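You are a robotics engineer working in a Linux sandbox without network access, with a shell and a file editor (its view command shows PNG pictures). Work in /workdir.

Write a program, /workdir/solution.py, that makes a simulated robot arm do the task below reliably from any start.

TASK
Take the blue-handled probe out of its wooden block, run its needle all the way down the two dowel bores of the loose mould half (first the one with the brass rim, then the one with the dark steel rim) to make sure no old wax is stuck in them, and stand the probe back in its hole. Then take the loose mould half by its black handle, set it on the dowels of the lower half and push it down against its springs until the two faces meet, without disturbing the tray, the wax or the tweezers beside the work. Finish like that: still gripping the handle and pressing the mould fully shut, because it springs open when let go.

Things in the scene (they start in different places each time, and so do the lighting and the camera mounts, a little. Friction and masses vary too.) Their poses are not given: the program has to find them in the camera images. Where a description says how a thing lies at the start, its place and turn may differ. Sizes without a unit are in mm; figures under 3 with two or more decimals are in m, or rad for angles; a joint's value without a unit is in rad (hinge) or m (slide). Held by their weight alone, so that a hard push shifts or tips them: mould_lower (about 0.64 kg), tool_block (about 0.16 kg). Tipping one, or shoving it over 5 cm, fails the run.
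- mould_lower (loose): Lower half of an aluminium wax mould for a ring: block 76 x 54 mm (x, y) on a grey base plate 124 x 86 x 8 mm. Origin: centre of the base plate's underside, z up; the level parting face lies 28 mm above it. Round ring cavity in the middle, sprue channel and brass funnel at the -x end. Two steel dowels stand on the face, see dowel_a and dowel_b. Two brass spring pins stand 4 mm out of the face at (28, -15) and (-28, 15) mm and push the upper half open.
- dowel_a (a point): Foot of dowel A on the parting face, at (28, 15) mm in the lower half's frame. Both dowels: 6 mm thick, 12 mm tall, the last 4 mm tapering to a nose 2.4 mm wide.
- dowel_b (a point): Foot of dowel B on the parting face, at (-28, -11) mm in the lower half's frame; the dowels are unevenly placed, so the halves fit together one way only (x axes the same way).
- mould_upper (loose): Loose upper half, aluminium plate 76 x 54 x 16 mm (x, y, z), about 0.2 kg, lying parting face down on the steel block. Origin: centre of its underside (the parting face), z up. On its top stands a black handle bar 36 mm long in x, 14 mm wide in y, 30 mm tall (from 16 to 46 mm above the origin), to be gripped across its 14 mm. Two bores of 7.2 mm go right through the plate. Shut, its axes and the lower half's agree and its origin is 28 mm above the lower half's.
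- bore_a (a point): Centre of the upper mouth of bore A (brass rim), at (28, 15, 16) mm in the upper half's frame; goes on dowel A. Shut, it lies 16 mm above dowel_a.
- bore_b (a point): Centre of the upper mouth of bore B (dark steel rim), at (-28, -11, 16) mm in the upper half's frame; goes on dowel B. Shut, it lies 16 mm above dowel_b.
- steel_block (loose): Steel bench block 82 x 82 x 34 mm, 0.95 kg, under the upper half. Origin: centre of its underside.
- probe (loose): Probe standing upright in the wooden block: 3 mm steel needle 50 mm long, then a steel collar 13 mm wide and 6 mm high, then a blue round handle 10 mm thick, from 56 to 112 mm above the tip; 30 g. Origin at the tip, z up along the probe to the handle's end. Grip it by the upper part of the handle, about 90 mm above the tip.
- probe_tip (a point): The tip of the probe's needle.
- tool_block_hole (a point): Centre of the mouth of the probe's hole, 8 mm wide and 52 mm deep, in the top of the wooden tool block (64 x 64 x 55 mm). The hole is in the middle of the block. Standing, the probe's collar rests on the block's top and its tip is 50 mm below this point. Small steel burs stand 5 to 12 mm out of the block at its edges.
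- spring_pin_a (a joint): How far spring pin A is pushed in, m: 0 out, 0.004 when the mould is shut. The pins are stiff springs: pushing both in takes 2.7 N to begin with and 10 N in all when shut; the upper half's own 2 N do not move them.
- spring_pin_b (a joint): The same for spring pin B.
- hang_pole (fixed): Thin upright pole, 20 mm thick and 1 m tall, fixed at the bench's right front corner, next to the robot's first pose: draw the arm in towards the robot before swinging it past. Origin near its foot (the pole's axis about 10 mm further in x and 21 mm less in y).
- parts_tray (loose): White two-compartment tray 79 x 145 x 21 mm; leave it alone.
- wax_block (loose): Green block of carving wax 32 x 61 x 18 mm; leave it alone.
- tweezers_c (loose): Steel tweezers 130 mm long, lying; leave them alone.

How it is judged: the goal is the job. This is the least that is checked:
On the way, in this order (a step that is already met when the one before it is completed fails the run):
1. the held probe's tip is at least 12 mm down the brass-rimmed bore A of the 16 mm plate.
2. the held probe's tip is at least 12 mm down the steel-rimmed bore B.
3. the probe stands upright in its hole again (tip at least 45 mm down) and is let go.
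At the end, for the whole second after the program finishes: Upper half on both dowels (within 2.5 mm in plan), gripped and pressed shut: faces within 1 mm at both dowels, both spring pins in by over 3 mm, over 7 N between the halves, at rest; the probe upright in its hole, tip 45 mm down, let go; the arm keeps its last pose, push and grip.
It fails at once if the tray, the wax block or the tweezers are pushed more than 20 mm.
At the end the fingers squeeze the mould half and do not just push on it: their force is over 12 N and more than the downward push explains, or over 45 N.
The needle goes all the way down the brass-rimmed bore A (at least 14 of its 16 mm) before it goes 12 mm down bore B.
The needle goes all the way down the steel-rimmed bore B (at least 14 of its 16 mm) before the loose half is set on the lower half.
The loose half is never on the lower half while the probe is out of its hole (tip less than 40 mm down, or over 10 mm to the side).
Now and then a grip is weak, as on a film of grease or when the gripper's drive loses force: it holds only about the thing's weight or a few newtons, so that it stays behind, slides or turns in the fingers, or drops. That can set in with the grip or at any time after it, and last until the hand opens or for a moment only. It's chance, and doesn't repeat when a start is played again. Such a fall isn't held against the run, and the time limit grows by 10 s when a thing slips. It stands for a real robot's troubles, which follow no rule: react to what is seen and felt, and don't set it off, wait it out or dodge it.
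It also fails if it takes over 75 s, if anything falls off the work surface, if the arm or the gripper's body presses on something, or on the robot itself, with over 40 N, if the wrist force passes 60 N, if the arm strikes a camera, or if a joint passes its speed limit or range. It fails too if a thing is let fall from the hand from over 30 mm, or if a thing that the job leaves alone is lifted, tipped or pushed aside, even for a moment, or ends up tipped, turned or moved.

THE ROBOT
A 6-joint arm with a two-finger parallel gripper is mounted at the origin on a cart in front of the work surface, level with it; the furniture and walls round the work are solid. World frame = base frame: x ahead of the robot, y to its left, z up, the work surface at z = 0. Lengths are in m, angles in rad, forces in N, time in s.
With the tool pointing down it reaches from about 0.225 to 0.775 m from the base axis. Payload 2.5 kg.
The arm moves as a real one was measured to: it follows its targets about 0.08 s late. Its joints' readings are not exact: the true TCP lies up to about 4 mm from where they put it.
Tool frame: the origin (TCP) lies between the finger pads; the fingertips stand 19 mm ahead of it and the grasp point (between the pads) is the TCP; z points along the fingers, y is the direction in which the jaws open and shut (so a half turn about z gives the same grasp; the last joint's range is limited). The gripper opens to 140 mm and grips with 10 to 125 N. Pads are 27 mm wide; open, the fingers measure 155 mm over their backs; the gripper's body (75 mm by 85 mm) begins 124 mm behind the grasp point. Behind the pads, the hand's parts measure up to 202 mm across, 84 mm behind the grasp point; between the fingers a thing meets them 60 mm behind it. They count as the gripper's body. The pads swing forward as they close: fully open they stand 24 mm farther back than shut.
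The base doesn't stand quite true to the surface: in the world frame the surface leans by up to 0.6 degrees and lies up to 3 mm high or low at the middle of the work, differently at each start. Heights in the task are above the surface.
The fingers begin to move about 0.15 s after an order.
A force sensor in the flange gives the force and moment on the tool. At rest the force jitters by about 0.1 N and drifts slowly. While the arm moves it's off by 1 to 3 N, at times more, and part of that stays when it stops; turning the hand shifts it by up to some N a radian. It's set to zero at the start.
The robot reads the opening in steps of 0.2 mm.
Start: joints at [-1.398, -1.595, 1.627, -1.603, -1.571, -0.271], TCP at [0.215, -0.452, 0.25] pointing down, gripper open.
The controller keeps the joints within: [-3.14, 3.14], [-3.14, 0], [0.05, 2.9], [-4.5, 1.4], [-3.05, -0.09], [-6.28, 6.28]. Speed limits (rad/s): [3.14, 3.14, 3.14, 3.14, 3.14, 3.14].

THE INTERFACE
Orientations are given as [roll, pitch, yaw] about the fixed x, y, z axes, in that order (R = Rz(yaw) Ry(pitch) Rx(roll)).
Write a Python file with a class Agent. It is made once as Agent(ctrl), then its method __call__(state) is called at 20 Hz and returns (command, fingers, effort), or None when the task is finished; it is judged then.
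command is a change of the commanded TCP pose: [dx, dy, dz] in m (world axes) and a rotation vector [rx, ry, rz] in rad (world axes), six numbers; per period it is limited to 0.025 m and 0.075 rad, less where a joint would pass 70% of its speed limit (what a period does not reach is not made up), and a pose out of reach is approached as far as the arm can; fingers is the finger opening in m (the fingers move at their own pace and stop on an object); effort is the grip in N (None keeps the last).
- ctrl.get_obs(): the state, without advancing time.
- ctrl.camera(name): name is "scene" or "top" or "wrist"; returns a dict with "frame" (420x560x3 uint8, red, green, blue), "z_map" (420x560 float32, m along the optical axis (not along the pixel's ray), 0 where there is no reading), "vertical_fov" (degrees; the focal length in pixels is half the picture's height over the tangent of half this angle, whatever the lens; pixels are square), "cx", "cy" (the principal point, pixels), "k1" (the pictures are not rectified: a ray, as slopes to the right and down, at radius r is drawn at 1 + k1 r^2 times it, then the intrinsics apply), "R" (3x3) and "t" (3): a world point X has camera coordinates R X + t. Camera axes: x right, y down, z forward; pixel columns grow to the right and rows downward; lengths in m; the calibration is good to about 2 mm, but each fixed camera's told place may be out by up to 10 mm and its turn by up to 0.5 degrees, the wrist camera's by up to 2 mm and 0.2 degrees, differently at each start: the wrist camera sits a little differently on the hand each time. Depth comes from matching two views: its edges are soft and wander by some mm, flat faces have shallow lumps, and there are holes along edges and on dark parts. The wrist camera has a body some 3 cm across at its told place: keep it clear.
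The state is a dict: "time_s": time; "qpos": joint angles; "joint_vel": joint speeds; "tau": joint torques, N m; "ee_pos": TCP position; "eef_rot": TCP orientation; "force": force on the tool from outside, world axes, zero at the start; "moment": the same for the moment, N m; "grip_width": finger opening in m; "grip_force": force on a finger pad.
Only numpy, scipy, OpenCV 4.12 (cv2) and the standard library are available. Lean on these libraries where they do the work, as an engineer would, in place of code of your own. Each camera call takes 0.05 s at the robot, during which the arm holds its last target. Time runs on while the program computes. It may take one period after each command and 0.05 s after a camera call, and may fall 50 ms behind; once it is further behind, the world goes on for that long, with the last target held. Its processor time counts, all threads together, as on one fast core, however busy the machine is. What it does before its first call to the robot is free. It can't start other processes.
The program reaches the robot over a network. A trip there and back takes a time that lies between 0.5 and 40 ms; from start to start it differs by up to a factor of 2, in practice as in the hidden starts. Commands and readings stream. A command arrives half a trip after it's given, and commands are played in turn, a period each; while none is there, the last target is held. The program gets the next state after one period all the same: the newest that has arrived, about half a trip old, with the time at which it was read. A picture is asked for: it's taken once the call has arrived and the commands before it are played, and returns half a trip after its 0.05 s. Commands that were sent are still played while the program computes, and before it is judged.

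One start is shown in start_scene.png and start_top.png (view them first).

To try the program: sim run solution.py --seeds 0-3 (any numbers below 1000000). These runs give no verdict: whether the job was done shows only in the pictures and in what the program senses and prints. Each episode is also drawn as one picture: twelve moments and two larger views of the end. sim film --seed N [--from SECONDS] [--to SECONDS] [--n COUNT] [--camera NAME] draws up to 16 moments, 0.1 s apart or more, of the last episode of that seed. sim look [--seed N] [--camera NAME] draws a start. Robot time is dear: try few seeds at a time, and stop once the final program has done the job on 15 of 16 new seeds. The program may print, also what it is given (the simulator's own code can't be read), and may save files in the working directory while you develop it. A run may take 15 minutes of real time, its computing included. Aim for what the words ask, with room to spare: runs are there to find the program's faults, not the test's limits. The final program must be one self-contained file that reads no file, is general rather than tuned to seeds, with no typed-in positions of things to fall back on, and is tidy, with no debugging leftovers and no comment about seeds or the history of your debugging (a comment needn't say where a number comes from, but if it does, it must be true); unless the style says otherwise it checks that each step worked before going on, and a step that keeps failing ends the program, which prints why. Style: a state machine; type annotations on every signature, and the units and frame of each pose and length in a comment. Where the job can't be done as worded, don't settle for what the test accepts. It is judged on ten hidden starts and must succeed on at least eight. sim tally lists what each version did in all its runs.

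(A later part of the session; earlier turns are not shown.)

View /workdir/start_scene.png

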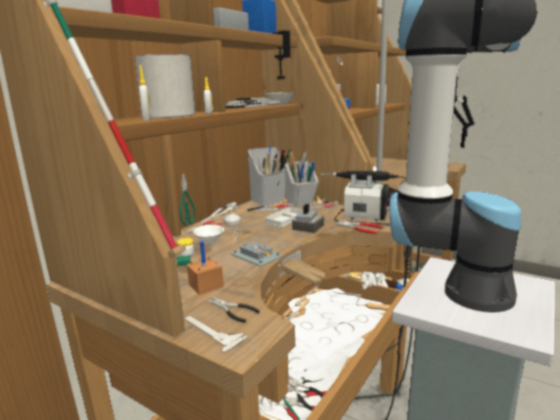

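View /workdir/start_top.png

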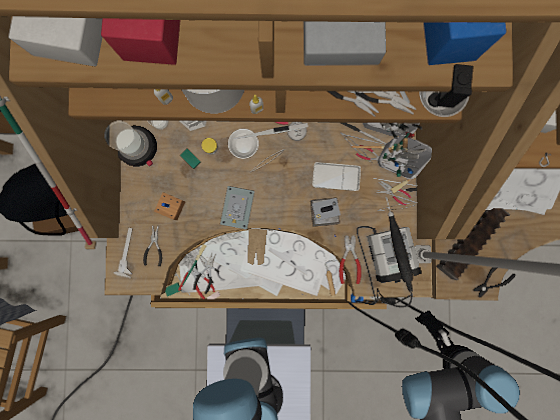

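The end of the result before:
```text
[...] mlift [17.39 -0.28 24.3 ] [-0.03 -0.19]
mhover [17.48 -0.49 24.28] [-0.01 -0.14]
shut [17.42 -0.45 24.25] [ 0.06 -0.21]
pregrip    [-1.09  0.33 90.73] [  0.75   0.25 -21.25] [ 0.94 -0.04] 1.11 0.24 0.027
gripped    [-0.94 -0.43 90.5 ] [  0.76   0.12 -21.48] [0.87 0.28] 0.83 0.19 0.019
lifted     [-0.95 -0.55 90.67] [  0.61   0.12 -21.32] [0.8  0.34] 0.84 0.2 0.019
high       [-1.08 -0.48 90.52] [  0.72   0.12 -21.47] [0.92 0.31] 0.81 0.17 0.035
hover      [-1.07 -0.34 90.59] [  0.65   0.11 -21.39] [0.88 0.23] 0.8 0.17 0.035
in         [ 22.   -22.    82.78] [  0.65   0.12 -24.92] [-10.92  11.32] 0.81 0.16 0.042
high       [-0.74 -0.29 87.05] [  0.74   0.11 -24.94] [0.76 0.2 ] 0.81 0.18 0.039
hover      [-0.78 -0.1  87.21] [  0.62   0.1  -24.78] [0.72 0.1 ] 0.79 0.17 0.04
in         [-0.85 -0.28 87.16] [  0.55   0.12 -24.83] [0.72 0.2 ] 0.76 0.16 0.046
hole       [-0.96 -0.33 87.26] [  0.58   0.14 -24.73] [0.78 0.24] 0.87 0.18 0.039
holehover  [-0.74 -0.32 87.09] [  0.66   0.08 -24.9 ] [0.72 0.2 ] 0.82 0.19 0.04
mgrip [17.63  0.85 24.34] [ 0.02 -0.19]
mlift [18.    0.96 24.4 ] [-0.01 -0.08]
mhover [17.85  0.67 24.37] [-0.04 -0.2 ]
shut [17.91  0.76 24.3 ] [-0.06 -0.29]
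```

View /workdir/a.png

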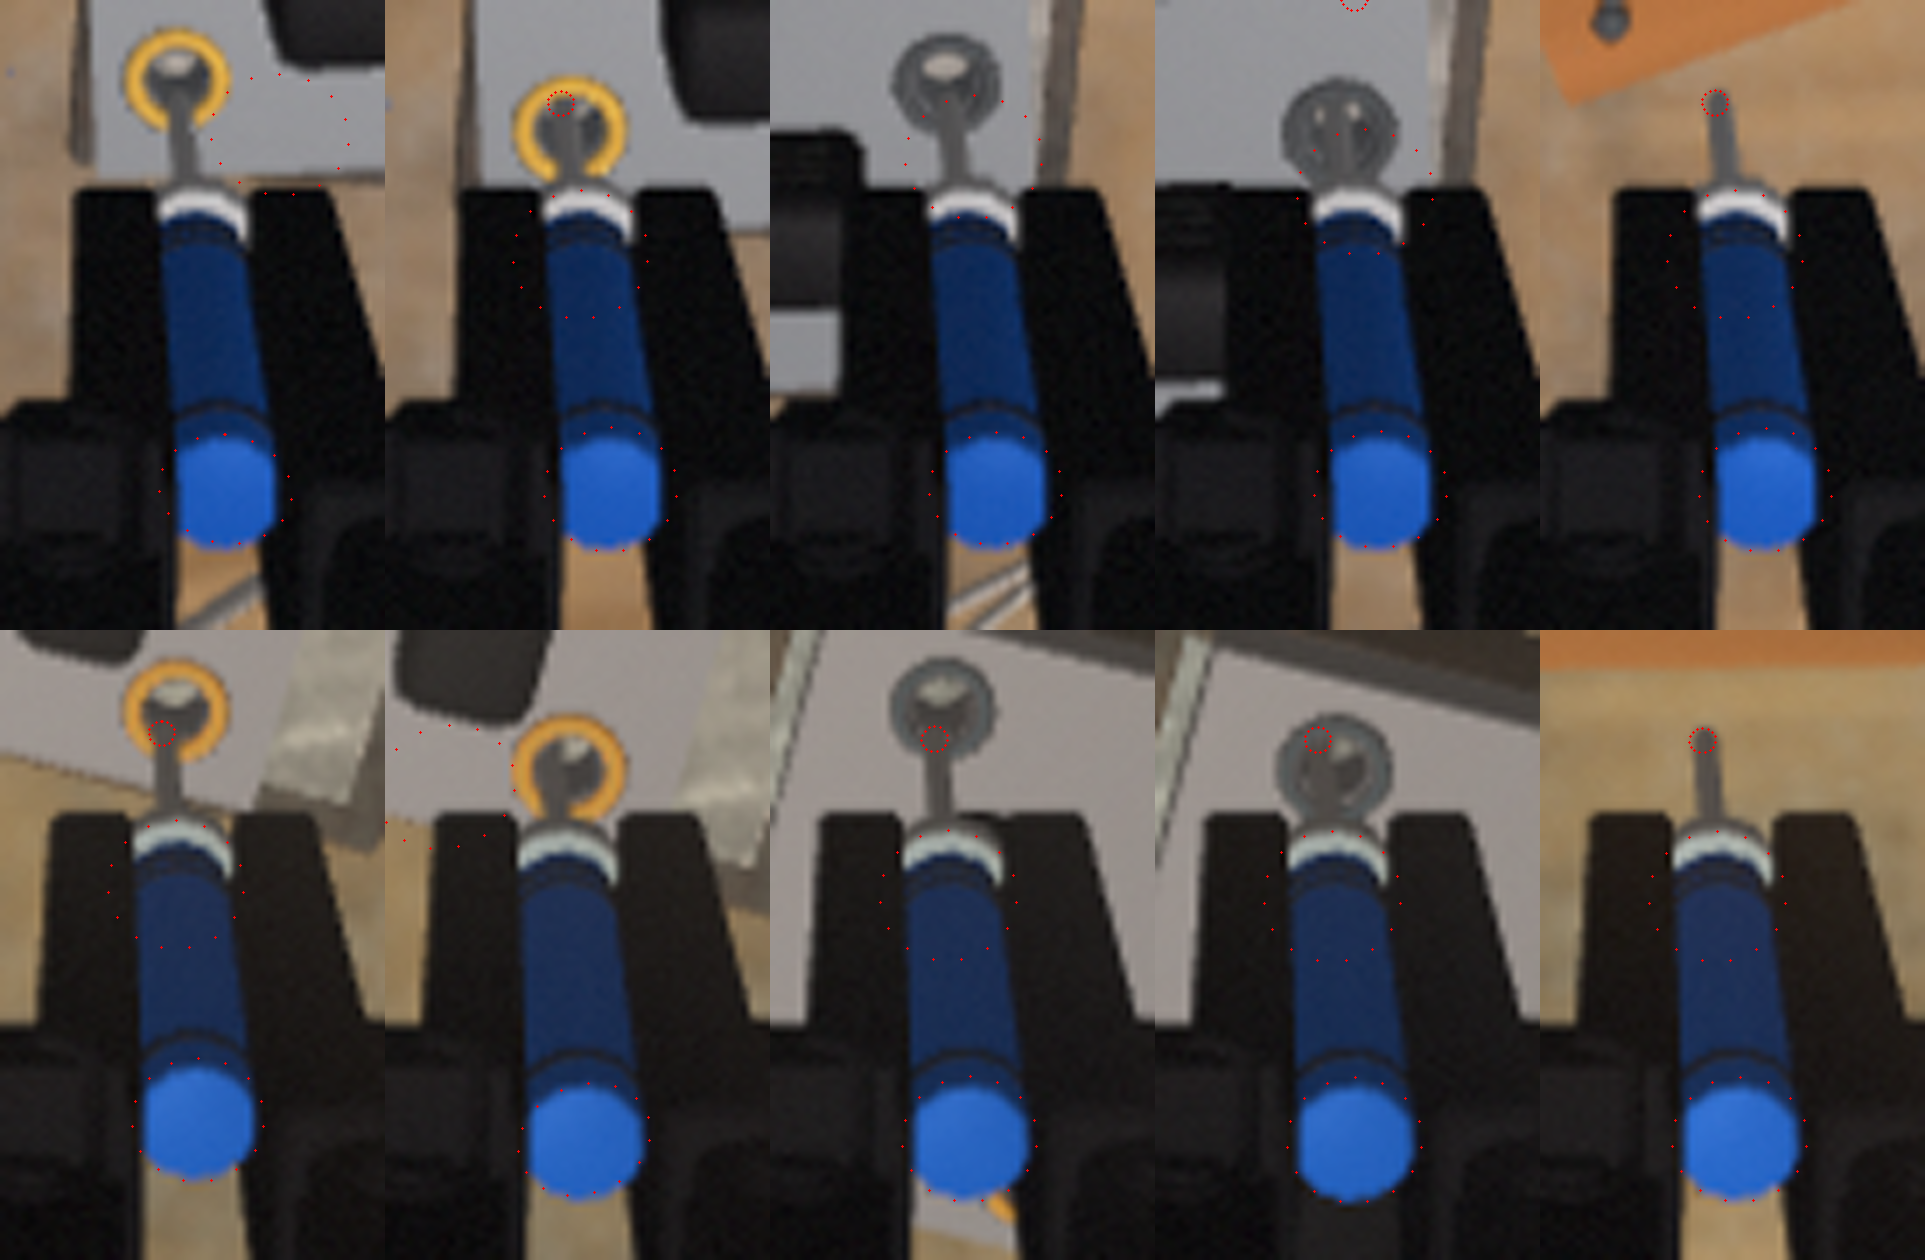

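```bash
cd /workdir; cat > solution.py <<'E'
"""Clear the dowel bores of a mould half with a probe, put the probe back, and press the mould shut.

Units: m, rad, N, s. Poses and points are in the world (robot base) frame unless a comment says otherwise.
Frames of the things:
  probe  origin at the tip, z along it to the handle's end (the cap)
  upper  origin at the centre of the plate's TOP face, axes as in the task
  lower  origin at the centre of the parting face, axes as in the task
  hole   origin at the mouth of the tool block's hole, z up

The top camera finds the things roughly. The wrist camera then measures both a target and the thing held, with
the hand turned the same way, so that the errors of the camera's mount and of the joints' readings cancel.
"""
from __future__ import annotations

from collections import Counter
from dataclasses import dataclass
from enum import Enum, auto
from functools import lru_cache
from typing import Any, Callable, Generator, Optional

import cv2
import numpy as np
from scipy.optimize import least_squares
from scipy.spatial.transform import Rotation

cv2.setNumThreads(1)

Array = np.ndarray
Command = tuple[Array, float, float]  # TCP step (m, rad; world axes), finger opening (m), grip (N)
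Motion = Generator[Command, None, Any]  # yields one command per period

PERIOD = 0.05  # s
UP = np.array([0.0, 0.0, 1.0])
TO_ROBOT = np.array([-1.0, 0.0, 0.0])

# The things: m, each in its own frame.
PLATE_SIZE = np.array([0.076, 0.054])
PLATE_THICKNESS = 0.016
HANDLE_HEIGHT = 0.030
BORES = np.array([[0.028, 0.015, 0.0], [-0.028, -0.011, 0.0]])  # A, B; the dowels stand at the same x, y
RIM_RADII = (0.0038, 0.0056)
FACE_HEIGHT = 0.028
PINS = np.array([[0.028, -0.015, 0.004], [-0.028, 0.015, 0.004]])  # tops of the spring pins
PIN_RADIUS = 0.003
FUNNEL = np.array([-0.044, 0.0, 0.0])
DOWEL_HEIGHT = 0.012
BLOCK_HEIGHT = 0.055
HOLE_RADIUS = 0.004
PROBE_LENGTH = 0.112
NEEDLE_LENGTH = 0.050
PROBE_HANDLE_LENGTH = 0.056
PROBE_RADIUS = 0.005
# Stacked boxes (length, width, height of the top above the bench) as the top camera sees them.
OUTLINES = {
    "upper": ((0.082, 0.082, 0.034), (0.076, 0.054, 0.050), (0.036, 0.014, 0.075)),
    "lower": ((0.124, 0.086, 0.008), (0.076, 0.054, 0.028)),
    "block": ((0.064, 0.064, 0.055),),
}
SEARCH_AREA = np.array([[0.30, -0.46], [0.80, 0.46]])  # m, world x, y: corners of the bench within reach

# The hand.
OPEN, AJAR = 0.140, 0.040  # m, finger openings
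EMPTY_WIDTH = 0.004  # m, below this opening the fingers hold nothing
PROBE_EFFORT, MOULD_EFFORT = 40.0, 80.0  # N
PROBE_GRIP = 0.090  # m, TCP above the probe's tip
MOULD_GRIP = 0.024  # m, TCP above the plate's top
PRESS_FORCE = 22.0  # N

# Free moves.
SPEED, TURN_SPEED, ACCELERATION = 0.40, 1.3, 1.5  # peaks: m/s, rad/s, m/s^2
PARK = np.array([0.35, -0.15, 0.25])  # m, TCP drawn in: clear of the pole and out of the top camera's view
LOW, HIGH, PROBE_CARRY = 0.120, 0.160, 0.195  # m, TCP heights: over the mould, over the probe, holding the probe
MAX_FAILURES = 4  # of any one state


# ---------------------------------------------------------------- geometry

@dataclass
class Pose:
    """A frame in its parent frame: origin p (m) and axes R (columns)."""

    p: Array
    R: Array

    @property
    def x(self) -> Array:
        return self.R[:, 0]

    @property
    def z(self) -> Array:
        return self.R[:, 2]

    def apply(self, local: Array) -> Array:
        """Points (m) from this frame into the parent frame."""
        return local @ self.R.T + self.p

    def local(self, points: Array) -> Array:
        """Points (m) from the parent frame into this frame."""
        return (points - self.p) @ self.R

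    def __matmul__(self, other: Pose) -> Pose:
        return Pose(self.apply(other.p), self.R @ other.R)

    def inverse(self) -> Pose:
        return Pose(-self.p @ self.R, self.R.T)

    def shifted(self, offset: Array) -> Pose:
        """Moved by `offset` (m, parent frame)."""
        return Pose(self.p + offset, self.R)

    def at(self, local: Array) -> Pose:
        """Moved to the point `local` (m, this frame)."""
        return Pose(self.apply(local), self.R)


HALF_TURN = Pose(np.zeros(3), np.diag([-1.0, -1.0, 1.0]))


def unit(v: Array) -> Array:
    return v / np.linalg.norm(v)


def angle_between(a: Array, b: Array) -> float:
    return float(np.arccos(np.clip(unit(a) @ unit(b), -1, 1)))


def heading(angle: float) -> Array:
    """The level unit vector `angle` (rad) from x."""
    return np.array([np.cos(angle), np.sin(angle), 0.0])


def axes(z: Array, x: Array) -> Array:
    """Right-handed axes with the given z, and x as near the given one as can be."""
    z = unit(z)
    y = unit(np.cross(z, x))
    return np.column_stack([np.cross(y, z), y, z])


def at_height(point: Array, height: float) -> Array:
    """The point (m, world) with its z set to `height` (m)."""
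    return np.array([point[0], point[1], height])


# ---------------------------------------------------------------- pictures

class NotSeen(Exception):
    """A thing is not in the picture where it was expected."""


@lru_cache(maxsize=4)
def pixel_rays(shape: tuple[int, int], focal: float, cx: float, cy: float, k1: float) -> Array:
    """Every pixel's ray in the camera frame, scaled to z = 1."""
    pixels = np.dstack(np.meshgrid(np.arange(shape[1]), np.arange(shape[0]))).astype(np.float32)
    matrix = np.array([[focal, 0, cx], [0, focal, cy], [0, 0, 1]])
    slopes = cv2.undistortPoints(pixels.reshape(-1, 1, 2), matrix, np.array([k1, 0, 0, 0]))
    return np.dstack([slopes.reshape(*shape, 2), np.ones(shape, np.float32)])


def camera_pose(shot: dict[str, Any]) -> Pose:
    """The told pose of the camera (m, world)."""
    return Pose(np.asarray(shot["t"]), np.asarray(shot["R"])).inverse()


class View:
    """One picture taken from `camera`, with a point (m, world) for each pixel that has a depth."""

    def __init__(self, shot: dict[str, Any], camera: Pose) -> None:
        depth = shot["z_map"]
        self.camera = camera
        self.rgb = shot["frame"].astype(np.float32)
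        self.focal = depth.shape[0] / 2 / np.tan(np.radians(shot["vertical_fov"]) / 2)  # pixels
        self.centre, self.k1 = np.array([shot["cx"], shot["cy"]]), shot["k1"]
        rays = pixel_rays(depth.shape, self.focal, *self.centre, self.k1)
        self.valid = depth > 0
        self.points = cv2.transform(rays * depth[..., None], np.column_stack([camera.R, camera.p]))

    def project(self, points: Array) -> Array:
        """Pixels (column, row) of points (m, world)."""
        local = self.camera.local(points)
        slopes = local[..., :2] / local[..., 2:]
        return slopes * (1 + self.k1 * (slopes**2).sum(-1, keepdims=True)) * self.focal + self.centre

    def sample(self, points: Array) -> Array:
        """Colours seen at points (m, world)."""
        pixels = np.atleast_2d(self.project(points)).astype(np.float32)
        rgb = cv2.remap(self.rgb, pixels.reshape(-1, pixels.shape[-2], 2), None, cv2.INTER_LINEAR)
        return rgb.reshape(points.shape)

    def near(self, spot: Array, radius: float) -> Array:
        """Mask of the pixels within `radius` (m) of `spot` (m, world) in plan."""
        dx, dy = self.points[..., 0] - np.float32(spot[0]), self.points[..., 1] - np.float32(spot[1])
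        return self.valid & (dx * dx + dy * dy < radius**2)

    def coordinates(self, frame: Pose) -> Array:
        """Every pixel's point (m) in `frame`."""
        inverse = frame.inverse()
        return cv2.transform(self.points, np.column_stack([inverse.R, inverse.p]))


def brightness(rgb: Array) -> Array:
    return (rgb[..., 0] + rgb[..., 1] + rgb[..., 2]) / 3


def darkness(rgb: Array) -> Array:
    return -np.log(brightness(rgb) + 10)


def brassiness(rgb: Array) -> Array:
    return (rgb[..., 0] - rgb[..., 2]) / 150


def blueness(rgb: Array) -> Array:
    return -brassiness(rgb)


def is_blue(rgb: Array) -> Array:
    return (rgb[..., 2] > 1.6 * rgb[..., 0] + 12) & (rgb[..., 2] > 1.25 * rgb[..., 1])


def blobs(mask: Array, min_area: int) -> list[Array]:
    """Masks of the connected regions of at least `min_area` pixels, largest first."""
    _, labels, stats, _ = cv2.connectedComponentsWithStats(mask.astype(np.uint8))
    areas = stats[1:, cv2.CC_STAT_AREA]
    return [labels == i + 1 for i in np.argsort(-areas) if areas[i] >= min_area]


def fit_plane(points: Array, guess: Pose, bands: tuple[float, ...]) -> Pose:
    """Refit the xy plane of `guess` to the points (m, world) within each of the `bands` (m) of it in turn."""
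    for band in bands:
        inside = points[abs(guess.local(points)[:, 2]) < band].astype(float)
        if len(inside) < 150:
            raise NotSeen("too few points on a face")
        normal = np.linalg.eigh(np.cov(inside.T))[1][:, 0]
        guess = Pose(inside.mean(0), axes(normal * np.sign(normal @ guess.z), guess.x))
    return guess


def find_bench(view: View, spot: Array, radius: float = 0.2) -> Pose:
    """The bench's plane within `radius` (m) of `spot` (m, world)."""
    points = view.points[view.near(spot, radius) & (abs(view.points[..., 2]) < 0.025)][::7]
    if not len(points):
        raise NotSeen("no bench in view")
    return fit_plane(points, Pose(np.median(points, axis=0), np.eye(3)), (0.010, 0.005, 0.003, 0.002))


def find_rectangle(view: View, plane: Pose, radius: float, band: float) -> tuple[Pose, Array]:
    """The largest face within `band` (m) of `plane` and `radius` (m) of its origin: pose (x lengthwise), size (m)."""
    local = view.coordinates(plane)
    mask = (view.near(plane.p, radius) & (abs(local[..., 2]) < band)).astype(np.uint8)
    faces = blobs(cv2.morphologyEx(mask, cv2.MORPH_OPEN, np.ones((3, 3))), 800)
    if not faces:
        raise NotSeen("no flat face at the expected height")
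    face = local[faces[0]]
    centre, size, degrees = cv2.minAreaRect(face[:, :2].copy())
    along = heading(np.radians(degrees + (90 if size[1] > size[0] else 0)))
    return plane @ Pose(np.array([*centre, np.median(face[:, 2])]), axes(UP, along)), np.sort(size)[::-1]


def find_ring(view: View, guess: Pose, feature: Callable[[Array], Array], radii: tuple[float, float],
              reach: float = 0.005) -> tuple[Array, float]:
    """Centre (m, world) and contrast of the ring (`radii`, m) in the xy plane of `guess`, within `reach` (m)."""
    step, margin = 0.0002, 0.0018  # m: resolution, and width of the surround that the ring stands out from
    inner, outer = radii
    half = round((outer + margin) / step)
    radius = np.hypot(*np.mgrid[-half:half + 1, -half:half + 1]) * step
    ring, surround = (radius >= inner) & (radius < outer), (radius >= outer) & (radius < outer + margin)
    kernel = (ring / ring.sum() - surround / surround.sum()).astype(np.float32)
    span = half + round(reach / step)
    grid = np.dstack([*np.mgrid[-span:span + 1, -span:span + 1] * step, np.zeros((2 * span + 1,) * 2)])
    response = cv2.matchTemplate(feature(view.sample(guess.apply(grid))), kernel, cv2.TM_CCORR)
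    best = float(response.max())
    peak = np.argwhere(response >= best - 0.03 * abs(best)).mean(0)
    return guess.apply(np.append((peak + half - span) * step, 0.0)), best


def pose_from_marks(marks: list[tuple[Array, float]], model: Array, normal: Array) -> Pose:
    """The pose with z along `normal` that puts the two `model` points (m, own frame) on the two rings found."""
    seen = np.array([centre for centre, _ in marks])
    misfit = np.linalg.norm(seen[0] - seen[1]) - np.linalg.norm(model[0] - model[1])  # m
    if abs(misfit) > 0.0015 or min(contrast for _, contrast in marks) < 0.1:
        raise NotSeen("the marks on the mould do not fit its drawing")
    turn = axes(normal, seen[0] - seen[1]) @ axes(UP, model[0] - model[1]).T
    return Pose(seen.mean(0) - turn @ model.mean(0), turn)


# ---------------------------------------------------------------- finding the things

def survey(view: View) -> dict[str, Pose]:
    """Rough poses (m, world, z = 0; turn ambiguous) of the OUTLINES, matched to the top camera's height map."""
    cell = 0.004  # m
    shape = np.ceil((SEARCH_AREA[1] - SEARCH_AREA[0]) / cell).astype(int)
    bench = find_bench(view, SEARCH_AREA.mean(0), 0.45)
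    points = view.points[view.valid]
    index = np.floor((points[:, :2] - SEARCH_AREA[0]) / cell).astype(int)
    inside = ((index >= 0) & (index < shape)).all(1)
    flat = np.ravel_multi_index(index[inside].T, shape)
    total, count = (cv2.GaussianBlur(np.bincount(flat, weights, shape.prod()).reshape(shape).astype(np.float32),
                                     (0, 0), 0.7)
                    for weights in (np.clip(bench.local(points[inside])[:, 2], 0, 0.1), None))
    heights = total / (count + 1e-4)

    found = {}
    for name, boxes in OUTLINES.items():
        half = int((np.hypot(*boxes[0][:2]) / 2 + 0.012) / cell)
        grid = np.dstack(np.mgrid[-half:half + 1, -half:half + 1] * cell)
        matches = []
        for angle in np.radians(np.arange(0, 180, 12)):
            turn = axes(UP, heading(angle))
            extent = 2 * abs(grid @ turn[:2, :2])
            template = np.max([(extent < box[:2]).all(-1) * box[2] for box in boxes], axis=0)
            window = (extent < np.add(boxes[0][:2], 0.024)).all(-1).astype(np.float32)
            template = cv2.GaussianBlur(template.astype(np.float32), (0, 0), 0.8) * window
            misfit = 1 + (cv2.matchTemplate(heights**2, window, cv2.TM_CCORR)
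                          - 2 * cv2.matchTemplate(heights, template, cv2.TM_CCORR)) / (template**2).sum()
            least, _, (column, row), _ = cv2.minMaxLoc(misfit)
            place = SEARCH_AREA[0] + (np.array([row, column]) + half + 0.5) * cell
            matches.append((least, Pose(at_height(place, 0.0), turn)))
        least, found[name] = min(matches, key=lambda match: match[0])
        if least > 0.25:
            raise NotSeen(f"the top camera does not show the {name}")
    return found


def finger_offset(view: View, tool: Pose) -> float:
    """How far (m, tool y) the middle between the open fingertips appears beside the TCP."""
    local = view.coordinates(tool)[view.valid]
    across = local[(abs(local) < [0.025, 0.09, 0.022]).all(1), 1]
    if min((across > 0).sum(), (across < 0).sum()) < 100:
        raise NotSeen("the fingertips are hidden")
    return float(across[across > 0].mean() + across[across < 0].mean()) / 2


def find_upper(view: View, spot: Array) -> Pose:
    """The loose upper half near `spot` (m, world), level or not: by its handle, then its plate, then its rims."""
    bench = find_bench(view, spot)
    heights = view.coordinates(bench)[..., 2]
    close, light = view.near(spot, 0.12), brightness(view.rgb)
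    dark = light < 0.55 * np.median(light[close])
    handles = blobs(close & dark & ~is_blue(view.rgb) & (heights > 0.038) & (heights < 0.098), 150)
    if not handles:
        raise NotSeen("no black handle in view")
    handle = min((view.points[mask] for mask in handles), key=lambda p: np.linalg.norm(p.mean(0)[:2] - spot[:2]))
    top = handle[handle[:, 2] > np.percentile(handle[:, 2], 95) - 0.008].mean(0)
    centre = top - HANDLE_HEIGHT * bench.z
    around = view.points[view.near(centre, 0.026) & ~dark]
    plate = fit_plane(around, Pose(centre, bench.R), (0.012, 0.006, 0.003, 0.002))
    plate, size = find_rectangle(view, plate, 0.06, 0.003)
    if abs(size - PLATE_SIZE).max() > 0.012:
        raise NotSeen("the face under the handle is not the mould plate")
    if angle_between(plate.z, bench.z) < np.radians(1.5):
        plate = Pose(plate.p, axes(bench.z, plate.x))
    plate = max(plate, plate @ HALF_TURN, key=lambda p: find_ring(view, p.at(BORES[0]), brassiness, RIM_RADII)[1])
    rims = [find_ring(view, plate.at(bore), feature, RIM_RADII) for bore, feature in zip(BORES, (brassiness, darkness))]
    return pose_from_marks(rims, BORES, plate.z)


def find_level_face(view: View, spot: Array, height: float) -> Pose:
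    """The rectangular face `height` (m) above the bench near `spot` (m, world)."""
    bench = find_bench(view, spot)
    centre = np.append(bench.local(spot)[:2], height)
    return find_rectangle(view, bench.at(centre), 0.07, 0.005)[0]


def find_lower(view: View, spot: Array) -> Pose:
    """The lower half near `spot` (m, world): the funnel tells its ends apart, the spring pins fix its pose."""
    face = find_level_face(view, spot, FACE_HEIGHT)
    along = np.outer(np.linspace(-0.004, 0.004, 9), [1, 0, 0])  # m
    face = max(face, face @ HALF_TURN, key=lambda p: brassiness(view.sample(p.apply(FUNNEL + along))).mean())
    pins = [find_ring(view, face.at(pin), brassiness, (0.0, PIN_RADIUS), 0.009) for pin in PINS]
    return pose_from_marks(pins, PINS, face.z)


def find_hole(view: View, spot: Array) -> Pose:
    """The mouth of the empty hole in the tool block near `spot` (m, world)."""
    top = find_level_face(view, spot, BLOCK_HEIGHT)
    mouth, contrast = find_ring(view, top, darkness, (0.0, HOLE_RADIUS), 0.008)
    if contrast < 0.2:
        raise NotSeen("no hole in the tool block")
    return Pose(mouth, top.R)


def find_standing_probe(view: View, spot: Array) -> Pose:
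    """The probe standing in the tool block near `spot` (m, world), by its blue cap."""
    top = find_level_face(view, spot, BLOCK_HEIGHT)
    level = top.at((PROBE_LENGTH - NEEDLE_LENGTH) * UP)
    local = view.coordinates(level)[view.valid & is_blue(view.rgb)]
    if (abs(local) < [0.010, 0.010, 0.003]).all(1).sum() < 50:
        raise NotSeen("the probe does not stand in its block")
    cap, _ = find_ring(view, level, blueness, (0.0, PROBE_RADIUS), 0.007)
    return Pose(cap - PROBE_LENGTH * top.z, top.R)


def find_held_probe(view: View, tool: Pose) -> Pose:
    """The probe (m, tool frame) hanging from the fingers, which leave it free only in the tool's xz plane.

    The cap gives one point of its axis; the edge where the blue handle meets the bright collar gives its swing.
    """
    local = view.coordinates(tool)[view.valid & is_blue(view.rgb)]
    handle = local[(abs(local) < [0.04, 0.008, 0.08]).all(1)]
    if len(handle) < 100:
        raise NotSeen("the probe is not between the fingers")
    on_cap = np.median(handle[handle[:, 2] < np.percentile(handle[:, 2], 10) + 0.002], axis=0)
    cap = tool.local(find_ring(view, tool.at(on_cap), blueness, (0.0, PROBE_RADIUS), 0.003)[0]) * [1, 0, 1]

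    swings = np.radians(np.arange(-15, 40, 0.05))
    to_tip = np.column_stack([np.sin(swings), 0 * swings, np.cos(swings)])
    to_camera = to_tip[:, ::-1] * [1, 0, -1]
    edge = view.sample(tool.apply(cap + PROBE_HANDLE_LENGTH * to_tip + PROBE_RADIUS * to_camera))
    red = edge[:, 0]  # low on the handle, high on the collar
    handle_red = np.median(view.rgb[is_blue(view.rgb), 0])
    rise = int(np.argmax(red > handle_red + 50))
    if rise == 0:
        raise NotSeen("the probe's collar is hidden")
    start = max(rise - 30, 0)
    window = red[start:rise + 40]
    direction = to_tip[start + int(np.argmax(window > (window.max() + handle_red) / 2))]
    return Pose(cap + PROBE_LENGTH * direction, axes(-direction, heading(0.0)))


def find_held_upper(view: View, tool: Pose, guess: Pose) -> Pose:
    """The upper half (m, tool frame, as is `guess`) in the fingers: by its plate and the rim nearer the camera."""
    plate = tool @ guess
    light = brightness(view.rgb)
    over = view.valid & (abs(view.coordinates(plate)) < [0.034, 0.023, 0.012]).all(-1)
    if over.sum() < 500:
        raise NotSeen("the mould half is not between the fingers")
    points = view.points[over & (light > 0.6 * np.percentile(light[over], 90))]
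    face = fit_plane(points, plate.at(np.median(plate.local(points)[:, 2]) * UP), (0.008, 0.004, 0.002, 0.001))
    if angle_between(face.z, plate.z) < np.radians(0.6):
        face = Pose(face.p, plate.R)
    near = 0 if guess.x[0] > 0 else 1
    expected = np.append(face.local(plate.apply(BORES[near]))[:2], 0.0)
    rim, contrast = find_ring(view, face.at(expected), (brassiness, darkness)[near], RIM_RADII, 0.008)
    if contrast < 0.1:
        raise NotSeen("the held mould half's rim is hidden")
    return tool.inverse() @ Pose(rim - face.R @ BORES[near], face.R)


# ---------------------------------------------------------------- the arm

class Dropped(Exception):
    """The fingers have closed on nothing."""


class Arm:
    """Motions of the arm and fingers, as generators of commands, and the wrist camera."""

    def __init__(self, ctrl: Any) -> None:
        self.ctrl = ctrl
        self.state = ctrl.get_obs()
        self.target = self.measured()  # commanded TCP pose
        self.mount = self.target.inverse() @ camera_pose(ctrl.camera("wrist"))  # told camera pose, tool frame
        self.camera_error = 0.0  # m, tool y: how far beside its true place the camera is told to be
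        self.opening, self.effort = OPEN, PROBE_EFFORT  # m, N
        self.holding = False

    def measured(self) -> Pose:
        return Pose(np.array(self.state["ee_pos"]), Rotation.from_euler("xyz", self.state["eef_rot"]).as_matrix())

    def grip_is_firm(self) -> bool:
        return self.state["grip_width"] > EMPTY_WIDTH and self.state["grip_force"] > 0.8 * self.effort

    def step(self, pose: Pose) -> Motion:
        """Command `pose` for one period."""
        turn = Rotation.from_matrix(pose.R @ self.target.R.T).as_rotvec()
        command = np.concatenate([pose.p - self.target.p, turn])
        self.target = pose
        yield command, self.opening, self.effort
        if self.holding and self.state["grip_width"] < EMPTY_WIDTH:
            self.holding = False
            raise Dropped("it is no longer between the fingers")

    def wait(self, periods: int) -> Motion:
        for _ in range(periods):
            yield from self.step(self.target)

    def settle(self) -> Motion:
        """Wait until the arm has come to rest."""
        yield from self.wait(3)
        for _ in range(8):
            if abs(self.state["joint_vel"]).max() < 0.008:
                return
            yield from self.wait(1)

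    def move(self, goal: Pose, speed: float = SPEED) -> Motion:
        """Go straight to `goal` (TCP), starting and ending smoothly, at no more than `speed` (m/s)."""
        start = self.target
        shift, turn = goal.p - start.p, Rotation.from_matrix(goal.R @ start.R.T).as_rotvec()
        length, angle = np.linalg.norm(shift), np.linalg.norm(turn)
        duration = max(1.5 * length / speed, np.sqrt(6 * length / ACCELERATION),
                       1.5 * angle / TURN_SPEED, np.sqrt(angle))
        for u in np.linspace(0, 1, int(duration / PERIOD) + 2)[1:]:
            share = u * u * (3 - 2 * u)
            yield from self.step(Pose(start.p + share * shift,
                                      Rotation.from_rotvec(share * turn).as_matrix() @ start.R))

    def travel(self, goal: Pose, height: float) -> Motion:
        """Go to `goal` (TCP), crossing the bench with the TCP no lower than `height` (m)."""
        if self.target.p[2] < height - 0.005:
            yield from self.move(Pose(at_height(self.target.p, height), self.target.R))
        if goal.p[2] < height:
            yield from self.move(Pose(at_height(goal.p, height), goal.R))
        yield from self.move(goal)

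    def rest_force(self) -> Motion:
        """The force reading (N, world) with the arm at rest."""
        yield from self.settle()
        readings = []
        for _ in range(3):
            yield from self.wait(1)
            readings.append(self.state["force"])
        return np.mean(readings, axis=0)

    def feel(self, direction: Array, distance: float, speed: float, zero: Array, limit: float) -> Motion:
        """Go `distance` (m) along `direction` at `speed` (m/s); stop and return True if resisted by `limit` (N)."""
        steps = max(int(np.ceil(distance / speed / PERIOD)), 0)
        for _ in range(steps):
            if (zero - self.state["force"]) @ direction > limit:
                yield from self.wait(3)
                if (zero - self.state["force"]) @ direction > limit:
                    return True
            yield from self.step(self.target.shifted(direction * distance / steps))
        return False

    def grip(self, effort: float) -> Motion:
        """Close the fingers with `effort` (N); return whether they hold something firmly."""
        self.opening, self.effort = 0.0, effort
        yield from self.wait(11)
        self.holding = self.grip_is_firm()
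        return self.holding

    def release(self, opening: float = AJAR) -> Motion:
        """Set the fingers to `opening` (m) and wait for them."""
        self.holding, self.opening = False, opening
        for _ in range(20):
            if abs(self.state["grip_width"] - opening) < 0.003:
                return
            yield from self.wait(1)

    def look(self) -> Motion:
        """Come to rest and take a wrist picture; return it and the TCP pose it was taken at."""
        yield from self.settle()
        shot = self.ctrl.camera("wrist")
        told = camera_pose(shot)
        tool = told @ self.mount.inverse()
        return View(shot, told.shifted(-self.camera_error * tool.R[:, 1])), tool


# ---------------------------------------------------------------- the task

class State(Enum):
    SURVEY = auto()
    INSPECT_UPPER = auto()
    PICK_PROBE = auto()
    CLEAR_BORE = auto()
    RETURN_PROBE = auto()
    RESCUE_PROBE = auto()
    INSPECT_LOWER = auto()
    PICK_MOULD = auto()
    SEAT_MOULD = auto()
    PRESS = auto()
    DONE = auto()


class StepFailed(Exception):
    """A step's check failed; the task goes on from the state `resume`."""

    def __init__(self, reason: str, resume: State) -> None:
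        super().__init__(reason)
        self.resume = resume


class Agent:
    """The state machine. Each state is a generator of commands that returns the next state."""

    def __init__(self, ctrl: Any) -> None:
        self.ctrl = ctrl
        self.arm = Arm(ctrl)
        self.failures: Counter[State] = Counter()
        self.poses: dict[str, Pose] = {}  # latest pose (m, world) of "upper", "lower" and "block" (its hole)
        self.held = Pose(np.zeros(3), np.eye(3))  # pose (m, tool frame) of the thing in the fingers
        self.bores_cleared = 0
        self.probe_done = False
        self.camera_side = TO_ROBOT  # tool x (world) when the mould is set down
        self.free_force = np.zeros(3)  # N, world: the reading just before the halves touch
        self.program = self.run()

    def __call__(self, state: dict[str, Any]) -> Optional[Command]:
        self.arm.state = state
        return next(self.program, None)

    def run(self) -> Motion:
        state = State.SURVEY
        while state is not State.DONE:
            try:
                state = yield from getattr(self, state.name.lower())()
            except (StepFailed, NotSeen, Dropped) as trouble:
                self.failures[state] += 1
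                print(f"{self.arm.state['time_s']:.1f} s, {state.name}: {trouble}")
                if self.failures[state] > MAX_FAILURES:
                    print(f"Giving up: {state.name} keeps failing.")
                    return
                state = self.resume_after(state, trouble)
        print(f"{self.arm.state['time_s']:.1f} s: bores cleared, probe back, mould pressed shut.")

    def resume_after(self, state: State, trouble: Exception) -> State:
        if isinstance(trouble, StepFailed):
            return trouble.resume
        if isinstance(trouble, Dropped):
            if not self.probe_done:
                return State.RESCUE_PROBE
            self.poses["upper"] = self.arm.measured() @ self.held
            return State.PICK_MOULD
        return state

    def hand_down(self, position: Array, camera_side: Array = TO_ROBOT) -> Pose:
        """The TCP at `position` (m, world), pointing down, the wrist camera towards `camera_side`."""
        return Pose(position, axes(-UP, camera_side))

    def over(self, name: str, height: float, camera_side: Array = TO_ROBOT, stand_off: float = 0.06) -> Pose:
        """The TCP `height` (m) up and `stand_off` (m) beyond a thing, so that the camera looks down on it."""
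        return self.hand_down(at_height(self.poses[name].p - stand_off * camera_side, height), camera_side)

    def carry(self, goal: Pose) -> Pose:
        """The TCP pose that puts the held thing at `goal`."""
        return goal @ self.held.inverse()

    # ------------------------------------------------------------ probe

    def survey(self) -> Motion:
        yield from self.arm.wait(1)
        shot = self.ctrl.camera("top")
        self.poses = survey(View(shot, camera_pose(shot)))
        yield from self.arm.move(self.hand_down(PARK, unit(self.arm.target.x + TO_ROBOT)))
        return State.INSPECT_UPPER

    def inspect_upper(self) -> Motion:
        arm = self.arm
        height = PROBE_CARRY if arm.holding else LOW
        yield from arm.travel(self.over("upper", height), height)
        if not arm.holding:
            arm.camera_error += finger_offset(*(yield from arm.look()))
        view, _ = yield from arm.look()
        self.poses["upper"] = find_upper(view, self.poses["upper"].p)
        return State.CLEAR_BORE if arm.holding else State.PICK_PROBE

    def pick_probe(self) -> Motion:
        arm = self.arm
        arm.opening = AJAR
        yield from arm.travel(self.over("block", HIGH, stand_off=0.04), HIGH)
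        view, _ = yield from arm.look()
        probe = find_standing_probe(view, self.poses["block"].p)
        self.poses["block"] = probe.at(NEEDLE_LENGTH * UP)
        if self.bores_cleared == len(BORES):
            self.probe_done = True
            return State.INSPECT_LOWER
        grasp = Pose(probe.apply(PROBE_GRIP * UP), axes(-probe.z, TO_ROBOT))
        yield from arm.move(grasp.shifted(0.05 * probe.z))
        yield from arm.move(grasp)
        yield from self.grip_firmly(PROBE_EFFORT, State.PICK_PROBE)
        self.held = grasp.inverse() @ Pose(probe.p, axes(probe.z, TO_ROBOT))
        yield from arm.move(grasp.shifted((PROBE_CARRY - grasp.p[2]) * probe.z))
        yield from self.measure_probe()
        if not arm.grip_is_firm():
            raise StepFailed("the grip on the probe has weakened", State.RETURN_PROBE)
        self.check_probe_grip()
        return State.CLEAR_BORE

    def grip_firmly(self, effort: float, resume: State) -> Motion:
        """Grip with `effort` (N), opening and gripping once more if the pads' force falls short."""
        for _ in range(2):
            if (yield from self.arm.grip(effort)):
                return
            print("weak grip", self.arm.state["grip_force"], self.arm.state["grip_width"])
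            yield from self.arm.release()
        raise StepFailed("no firm grip", resume)

    def measure_probe(self) -> Motion:
        """Update the probe's pose in the hand; return its pose in the world."""
        view, tool = yield from self.arm.look()
        self.held = find_held_probe(view, tool)
        return tool @ self.held

    def check_probe_grip(self) -> None:
        """A probe that is sliding out of the fingers, or has swung, goes back to its hole to be gripped anew."""
        slide = self.held.p[2] - PROBE_GRIP  # m
        if not -0.015 < slide < 0.005 or angle_between(self.held.z, -UP) > np.radians(5):
            raise StepFailed("the probe has slipped in the fingers", State.RETURN_PROBE)

    def needle_over(self, mouth: Pose, height: float) -> Pose:
        """The TCP pose with the needle upright and its tip `height` (m) above `mouth`."""
        return self.carry(Pose(mouth.apply(height * UP), axes(mouth.z, TO_ROBOT)))

    def insert_needle(self, mouth: Pose, depth: float) -> Motion:
        """Lower the needle into `mouth` until it stops, about `depth` (m) down; return the tip (m, mouth frame)."""
        arm = self.arm
        hover, entry, landing = 0.006, 0.003, 0.003  # m: above the mouth, below it, before and past the bottom
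        yield from arm.move(self.needle_over(mouth, hover))
        yield from self.measure_probe()
        yield from arm.move(self.needle_over(mouth, hover))
        zero = yield from arm.rest_force()
        for distance, speed, limit in ((hover + entry, 0.013, 3.0), (depth - entry - landing, 0.035, 5.0),
                                       (2 * landing, 0.008, 2.0)):
            if (yield from arm.feel(-mouth.z, distance, speed, zero, limit)):
                break
        probe = yield from self.measure_probe()
        return mouth.local(probe.p)

    def clear_bore(self) -> Motion:
        arm = self.arm
        mouth = self.poses["upper"].at(BORES[self.bores_cleared])
        clear = HANDLE_HEIGHT + 0.015  # m, tip above the plate
        yield from arm.travel(self.needle_over(mouth, clear), self.needle_over(mouth, clear).p[2])
        yield from self.measure_probe()
        self.check_probe_grip()
        yield from arm.move(self.needle_over(mouth, clear))
        tip = yield from self.insert_needle(mouth, PLATE_THICKNESS)
        went_through = -tip[2] > PLATE_THICKNESS - 0.0015 and np.hypot(*tip[:2]) < 0.004
        print(f"Bore {'AB'[self.bores_cleared]}: needle {-1000 * tip[2]:.1f} mm down.")
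        self.bores_cleared += int(went_through)
        yield from arm.move(arm.target.shifted((clear - tip[2]) * mouth.z))
        if not went_through:
            raise StepFailed("the needle stopped short of the bottom", State.INSPECT_UPPER)
        return State.CLEAR_BORE if self.bores_cleared < len(BORES) else State.RETURN_PROBE

    def return_probe(self) -> Motion:
        arm = self.arm
        above = self.needle_over(self.poses["block"], 0.04)
        yield from arm.travel(above.shifted(-0.015 * TO_ROBOT), above.p[2] - 0.005)
        view, tool = yield from arm.look()
        self.held = find_held_probe(view, tool)
        hole = self.poses["block"] = find_hole(view, self.poses["block"].p)
        yield from arm.move(self.needle_over(hole, 0.02))
        tip = yield from self.insert_needle(hole, NEEDLE_LENGTH)
        if -tip[2] < NEEDLE_LENGTH - 0.004:
            yield from arm.move(arm.target.shifted((0.04 - tip[2]) * hole.z))
            raise StepFailed("the needle did not go down its hole", State.RETURN_PROBE)
        yield from arm.release()
        return State.PICK_PROBE

    def rescue_probe(self) -> Motion:
        yield from self.arm.release()
        return State.PICK_PROBE

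    # ------------------------------------------------------------ mould

    def inspect_lower(self) -> Motion:
        arm = self.arm
        if not arm.holding:
            along = unit(self.poses["lower"].x * [1, 1, 0])
            self.camera_side = along if along @ TO_ROBOT > 0 else -along
        goal = self.over("lower", LOW, self.camera_side, 0.09 if arm.holding else 0.06)
        yield from arm.travel(goal, LOW if arm.holding else HIGH)
        view, _ = yield from arm.look()
        self.poses["lower"] = find_lower(view, self.poses["lower"].p)
        return State.SEAT_MOULD if arm.holding else State.PICK_MOULD

    def mould_above(self, gap: float) -> Pose:
        """The TCP pose that holds the upper half in line with the lower, their faces `gap` (m) apart."""
        return self.carry(self.poses["lower"].at((PLATE_THICKNESS + gap) * UP))

    def bore_errors(self, upper: Pose) -> Array:
        """Where the lower mouths of the two bores lie from their dowels' feet (m, lower frame)."""
        return self.poses["lower"].local(upper.apply(BORES - PLATE_THICKNESS * UP)) - BORES

    def measure_mould(self) -> Motion:
        """Update the upper half's pose in the hand; return its pose in the world."""
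        view, tool = yield from self.arm.look()
        self.held = find_held_upper(view, tool, self.held)
        return tool @ self.held

    def pick_mould(self) -> Motion:
        arm = self.arm
        way = np.sign(self.poses["lower"].x @ self.camera_side)  # tool x along (+1) or against the mould's x
        arm.holding, arm.opening = False, OPEN
        side = unit(way * self.poses["upper"].x * [1, 1, 0])
        yield from arm.travel(self.over("upper", LOW, side, 0.04), LOW)
        view, _ = yield from arm.look()
        upper = self.poses["upper"] = find_upper(view, self.poses["upper"].p)
        grasp = Pose(upper.apply(MOULD_GRIP * UP), axes(-upper.z, way * upper.x))
        arm.opening = AJAR
        yield from arm.move(grasp.shifted(0.035 * upper.z))
        yield from arm.release()
        yield from arm.move(grasp)
        self.free_force = yield from arm.rest_force()
        yield from self.grip_firmly(MOULD_EFFORT, State.PICK_MOULD)
        self.held = grasp.inverse() @ upper
        if (abs(self.bore_errors(upper)) < [0.003, 0.003, 0.007]).all():
            return State.PRESS
        yield from arm.move(grasp.shifted(0.008 * UP), 0.05)
        yield from self.measure_mould()
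        if not arm.grip_is_firm() or self.held.p[2] > MOULD_GRIP + 0.003:
            yield from arm.feel(-UP, 0.008, 0.015, self.free_force, 2.0)
            yield from arm.release()
            raise StepFailed("the mould half did not come up with the hand", State.PICK_MOULD)
        return State.SEAT_MOULD

    def seat_mould(self) -> Motion:
        arm = self.arm
        hover = DOWEL_HEIGHT + 0.005  # m, between the faces
        above = self.mould_above(DOWEL_HEIGHT + 0.020)
        yield from arm.travel(above, above.p[2])
        for gap in (hover + 0.005, hover):
            yield from self.measure_mould()
            yield from arm.move(self.mould_above(gap))
        self.free_force = yield from arm.rest_force()
        yield from arm.feel(-self.poses["lower"].z, hover - 0.004, 0.013, self.free_force, 8.0)
        upper = yield from self.measure_mould()
        if self.bore_errors(upper)[:, 2].max() > 0.007:
            yield from arm.move(self.mould_above(hover))
            raise StepFailed("the bores missed the dowels", State.INSPECT_LOWER)
        return State.PRESS

    def press(self) -> Motion:
        """Push down to PRESS_FORCE, giving way sideways so as not to drag the lower half along."""
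        arm = self.arm
        lower, start = self.poses["lower"], arm.target
        steady = 0
        while steady < 6:
            force = (arm.state["force"] - self.free_force) @ lower.R  # N, lower frame
            travelled = lower.local(arm.target.p) - lower.local(start.p)  # m
            if travelled[2] < -0.010 or not arm.grip_is_firm():
                break
            steady = steady + 1 if force[2] > PRESS_FORCE - 2 else 0
            sideways = np.clip(travelled[:2] + 2e-5 * force[:2], -0.002, 0.002) - travelled[:2]
            down = np.clip(2e-5 * (PRESS_FORCE - force[2]), -0.0003, 0.0003)
            yield from arm.step(arm.target.shifted(lower.R @ np.append(sideways, -down)))
        upper = self.poses["upper"] = yield from self.measure_mould()
        gap = self.bore_errors(upper)[:, 2].max()  # m
        push = (arm.state["force"] - self.free_force) @ lower.z  # N
        print(f"Pressing with {push:.1f} N, gap {1000 * gap:.1f} mm, grip {arm.state['grip_force']:.0f} N.")
        if gap < 0.001 and push > PRESS_FORCE - 6 and arm.grip_is_firm() and self.held.p[2] > MOULD_GRIP - 0.003:
            return State.DONE
        yield from arm.move(start, 0.03)
        yield from arm.release()
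        raise StepFailed("the mould is not held firmly shut", State.PICK_MOULD)
E
cat > devtail.py <<'E'

import pickle as _pk, time as _time, os as _os
_Base=Agent
np.set_printoptions(precision=2,suppress=True,linewidth=170)
class _Ctrl:
    def __init__(s,c): s.c=c; s.shots=[]; s.t=0; s.tag=''
    def get_obs(s): return s.c.get_obs()
    def camera(s,n):
        r=s.c.camera(n); s.shots.append((s.t,s.tag,n,r)); return r
def _wrap(name,fmt):
    f=globals()[name]
    def g(*a):
        r=f(*a); print('   ',round(_A.cc.t,1),name,fmt(r)); return r
    globals()[name]=g
_pf=lambda r:(str(r.p*1e3),str(r.z[:2]*57.3))
for _n in ('find_held_probe','find_held_upper'):
    if _os.environ.get('V') or VERBOSE: _wrap(_n,_pf)
class Agent(_Base):
    def __init__(s,c):
        global _A; _A=s
        s.cc=_Ctrl(c); s.log=[]; s.gf=0
        super().__init__(s.cc)
        for st in State:
            n=st.name.lower()
            if hasattr(s,n): setattr(s,n,s._tag(n,getattr(s,n)))
    def _tag(s,n,f):
        def g():
            s.cc.tag=n; s.seq=getattr(s,'seq','')+' %s@%.1f'%(n,s.cc.t); s.t0=s.cc.t
            return (yield from f())
        return g
    def __call__(s,st):
        s.cc.t=st['time_s']
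        a=s.arm; w=a.holding and not a.grip_is_firm()
        if w!=s.gf: print('    grip',s.cc.tag,round(s.cc.t,2),st['grip_force'],st['grip_width']); s.gf=w
        try: r=super().__call__(st)
        except Exception:
            import traceback; traceback.print_exc(); r=None
        if r is not None: r=INJECT(s,st,r)
        s.log.append((s.cc.tag,st,s.arm.target.p.copy()))
        if r is None or (st['time_s']>74 and not hasattr(s,'saved')):
            s.saved=1; print(s.seq)
            name='d/run_%d_%d.pkl'%(s.poses['lower'].p[1]*1e3,_time.time()%1e5); print(name)
            _pk.dump(dict(shots=s.cc.shots,log=s.log,err=a.camera_error,mount=(a.mount.p,a.mount.R),poses={k:(v.p,v.R) for k,v in s.poses.items()}),open(name,'wb'))
        return r
E
cat > mk.sh <<'E'
#!/bin/bash
# usage: mk.sh verbose [inject file]
(cat solution.py; echo "VERBOSE=$1"; if [ -n "$2" ]; then cat $2; else echo 'INJECT=lambda s,st,r:r'; fi; cat devtail.py) > dev.py; python3 -c "import dev"
E
chmod +x mk.sh; cat > t5.py <<'E'
from solution import *
import glob,pickle,time
np.set_printoptions(precision=2,suppress=True,linewidth=170)
for f in sorted(glob.glob('d/start*')):
    c=pickle.load(open(f,'rb'))['top'];t=time.time();print({k:v.p*1e3 for k,v in survey(View(c,camera_pose(c))).items()},time.time()-t)
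for f in sorted(glob.glob('d/full*')):
    D=pickle.load(open(f,'rb'));sp={n:np.array([*D['o'][n][1:3],0]) for n in D['o']}
    for n,c,s in D['V']:
        t=time.time();T=Pose(s['ee_pos'],Rotation.from_euler('xyz',s['eef_rot']).as_matrix())
        v=View(c,camera_pose(c).shifted(-D['dy']*T.R[:,1]))
        if n=='upper': print(finger_offset(v,T))
        if n[:5]=='upper': r=find_upper(v,sp['upper'])
        elif n=='block': r=find_standing_probe(v,sp['block'])
        elif n=='lower': r=find_lower(v,sp['lower'])
        elif n in('hole','lifted'): r=find_hole(v,sp['block'])
        elif n[0]=='m' or n=='shut': r=find_held_upper(v,T,Pose(UP*.024,axes(-UP,TO_ROBOT)))
        else: r=find_held_probe(v,T)
        print(n.ljust(10),r.p*1e3,r.z[:2]*57.3,np.degrees(np.arctan2(r.x[1],r.x[0])).round(2),round(time.time()-t,3))
E
python3 t5.py
```

```text
{'upper': array([622.,  38.,   0.]), 'lower': array([ 606., -114.,    0.]), 'block': array([558., 262.,   0.])} 0.1209871768951416
{'upper': array([658., -82.,   0.]), 'lower': array([562.,  62.,   0.]), 'block': array([578., 286.,   0.])} 0.08105850219726562
{'upper': array([614.,  -6.,   0.]), 'lower': array([598., 138.,   0.]), 'block': array([554., 298.,   0.])} 0.07560348510742188
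{'upper': array([ 566., -150.,    0.]), 'lower': array([570.,  98.,   0.]), 'block': array([546., 326.,   0.])} 0.07360386848449707
-5.1062554121017456e-05
upper      [611.25 -14.52  52.97] [0.21 0.19] -87.52 0.144
block      [542.59 289.54   9.49] [0.1  0.31] 111.06 0.025
pregrip    [-2.28  0.   90.56] [1.55 0.  ] 0.0 0.014
gripped    [-2.    0.   90.49] [1.4 0. ] 0.0 0.014
lifted     [542.72 289.5   59.26] [0.11 0.33] 20.56 0.019
high       [-2.11  0.   90.39] [1.5 0. ] 0.0 0.014
hover      [-2.05  0.   90.39] [1.45 0.  ] 0.0 0.017
in         [-1.95  0.   90.33] [1.4 0. ] 0.0 0.018
high       [-2.01  0.   90.48] [1.4 0. ] 0.0 0.015
hover      [-2.02  0.   90.41] [1.45 0.  ] 0.0 0.016
in         [-1.92  0.   90.42] [1.35 0.  ] 0.0 0.015
hole       [542.81 289.57  59.35] [0.12 0.31] 20.92 0.024
holehover  [-2.02  0.   90.47] [1.4 0. ] 0.0 0.019
lower      [591.75 132.86  31.38] [0.33 0.14] -19.42 0.026
upper2     [609.76 -15.63  52.57] [0.45 0.06] -88.24 0.067
mgrip      [ 0.48  0.18 24.28] [ 0. -0.] -180.0 0.017
mlift      [ 0.49  0.12 24.3 ] [0. 0.] 180.0 0.017
mhover     [ 0.6 -0.2 24.3] [ 0. -0.] 180.0 0.016
shut       [ 0.62 -0.28 24.27] [ 0. -0.] -180.0 0.017
2.004578709602356e-05
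upper      [ 566.06 -170.05   50.15] [0.73 0.4 ] -15.16 0.08
block      [550.97 303.44   4.94] [0.52 0.52] 0.86 0.025
pregrip    [-2.48  0.   90.7 ] [1.65 0.  ] 0.0 0.015
gripped    [-2.07  0.   90.48] [1.45 0.  ] 0.0 0.015
lifted     [551.46 303.4   54.68] [0.54 0.55] 90.08 0.022
high       [-2.02  0.   90.5 ] [1.4 0. ] 0.0 0.016
hover      [-2.09  0.   90.57] [1.4 0. ] 0.0 0.015
in         [-2.08  0.   87.04] [1.4 0. ] 0.0 0.016
high       [-2.09  0.   87.03] [1.45 0.  ] 0.0 0.016
hover      [-2.12  0.   87.18] [1.4 0. ] 0.0 0.016
in         [-1.99  0.   87.14] [1.3 0. ] 0.0 0.015
hole       [551.59 303.5   54.73] [0.52 0.52] 0.04 0.022
holehover  [-2.07  0.   87.07] [1.4 0. ] 0.0 0.015
lower      [576.24  81.83  27.43] [0.78 0.38] -17.05 0.028
upper2     [ 565.45 -170.44   49.65] [0.78 0.39] -15.06 0.064
mgrip      [ 0.21  0.19 24.36] [ 0. -0.] -180.0 0.02
mlift      [ 0.2   0.2  24.42] [ 0. -0.] 180.0 0.019
mhover     [ 0.2   0.2  24.38] [-0.  0.] -180.0 0.019
shut       [ 0.16  0.12 24.32] [-0.  0.] 180.0 0.019
```

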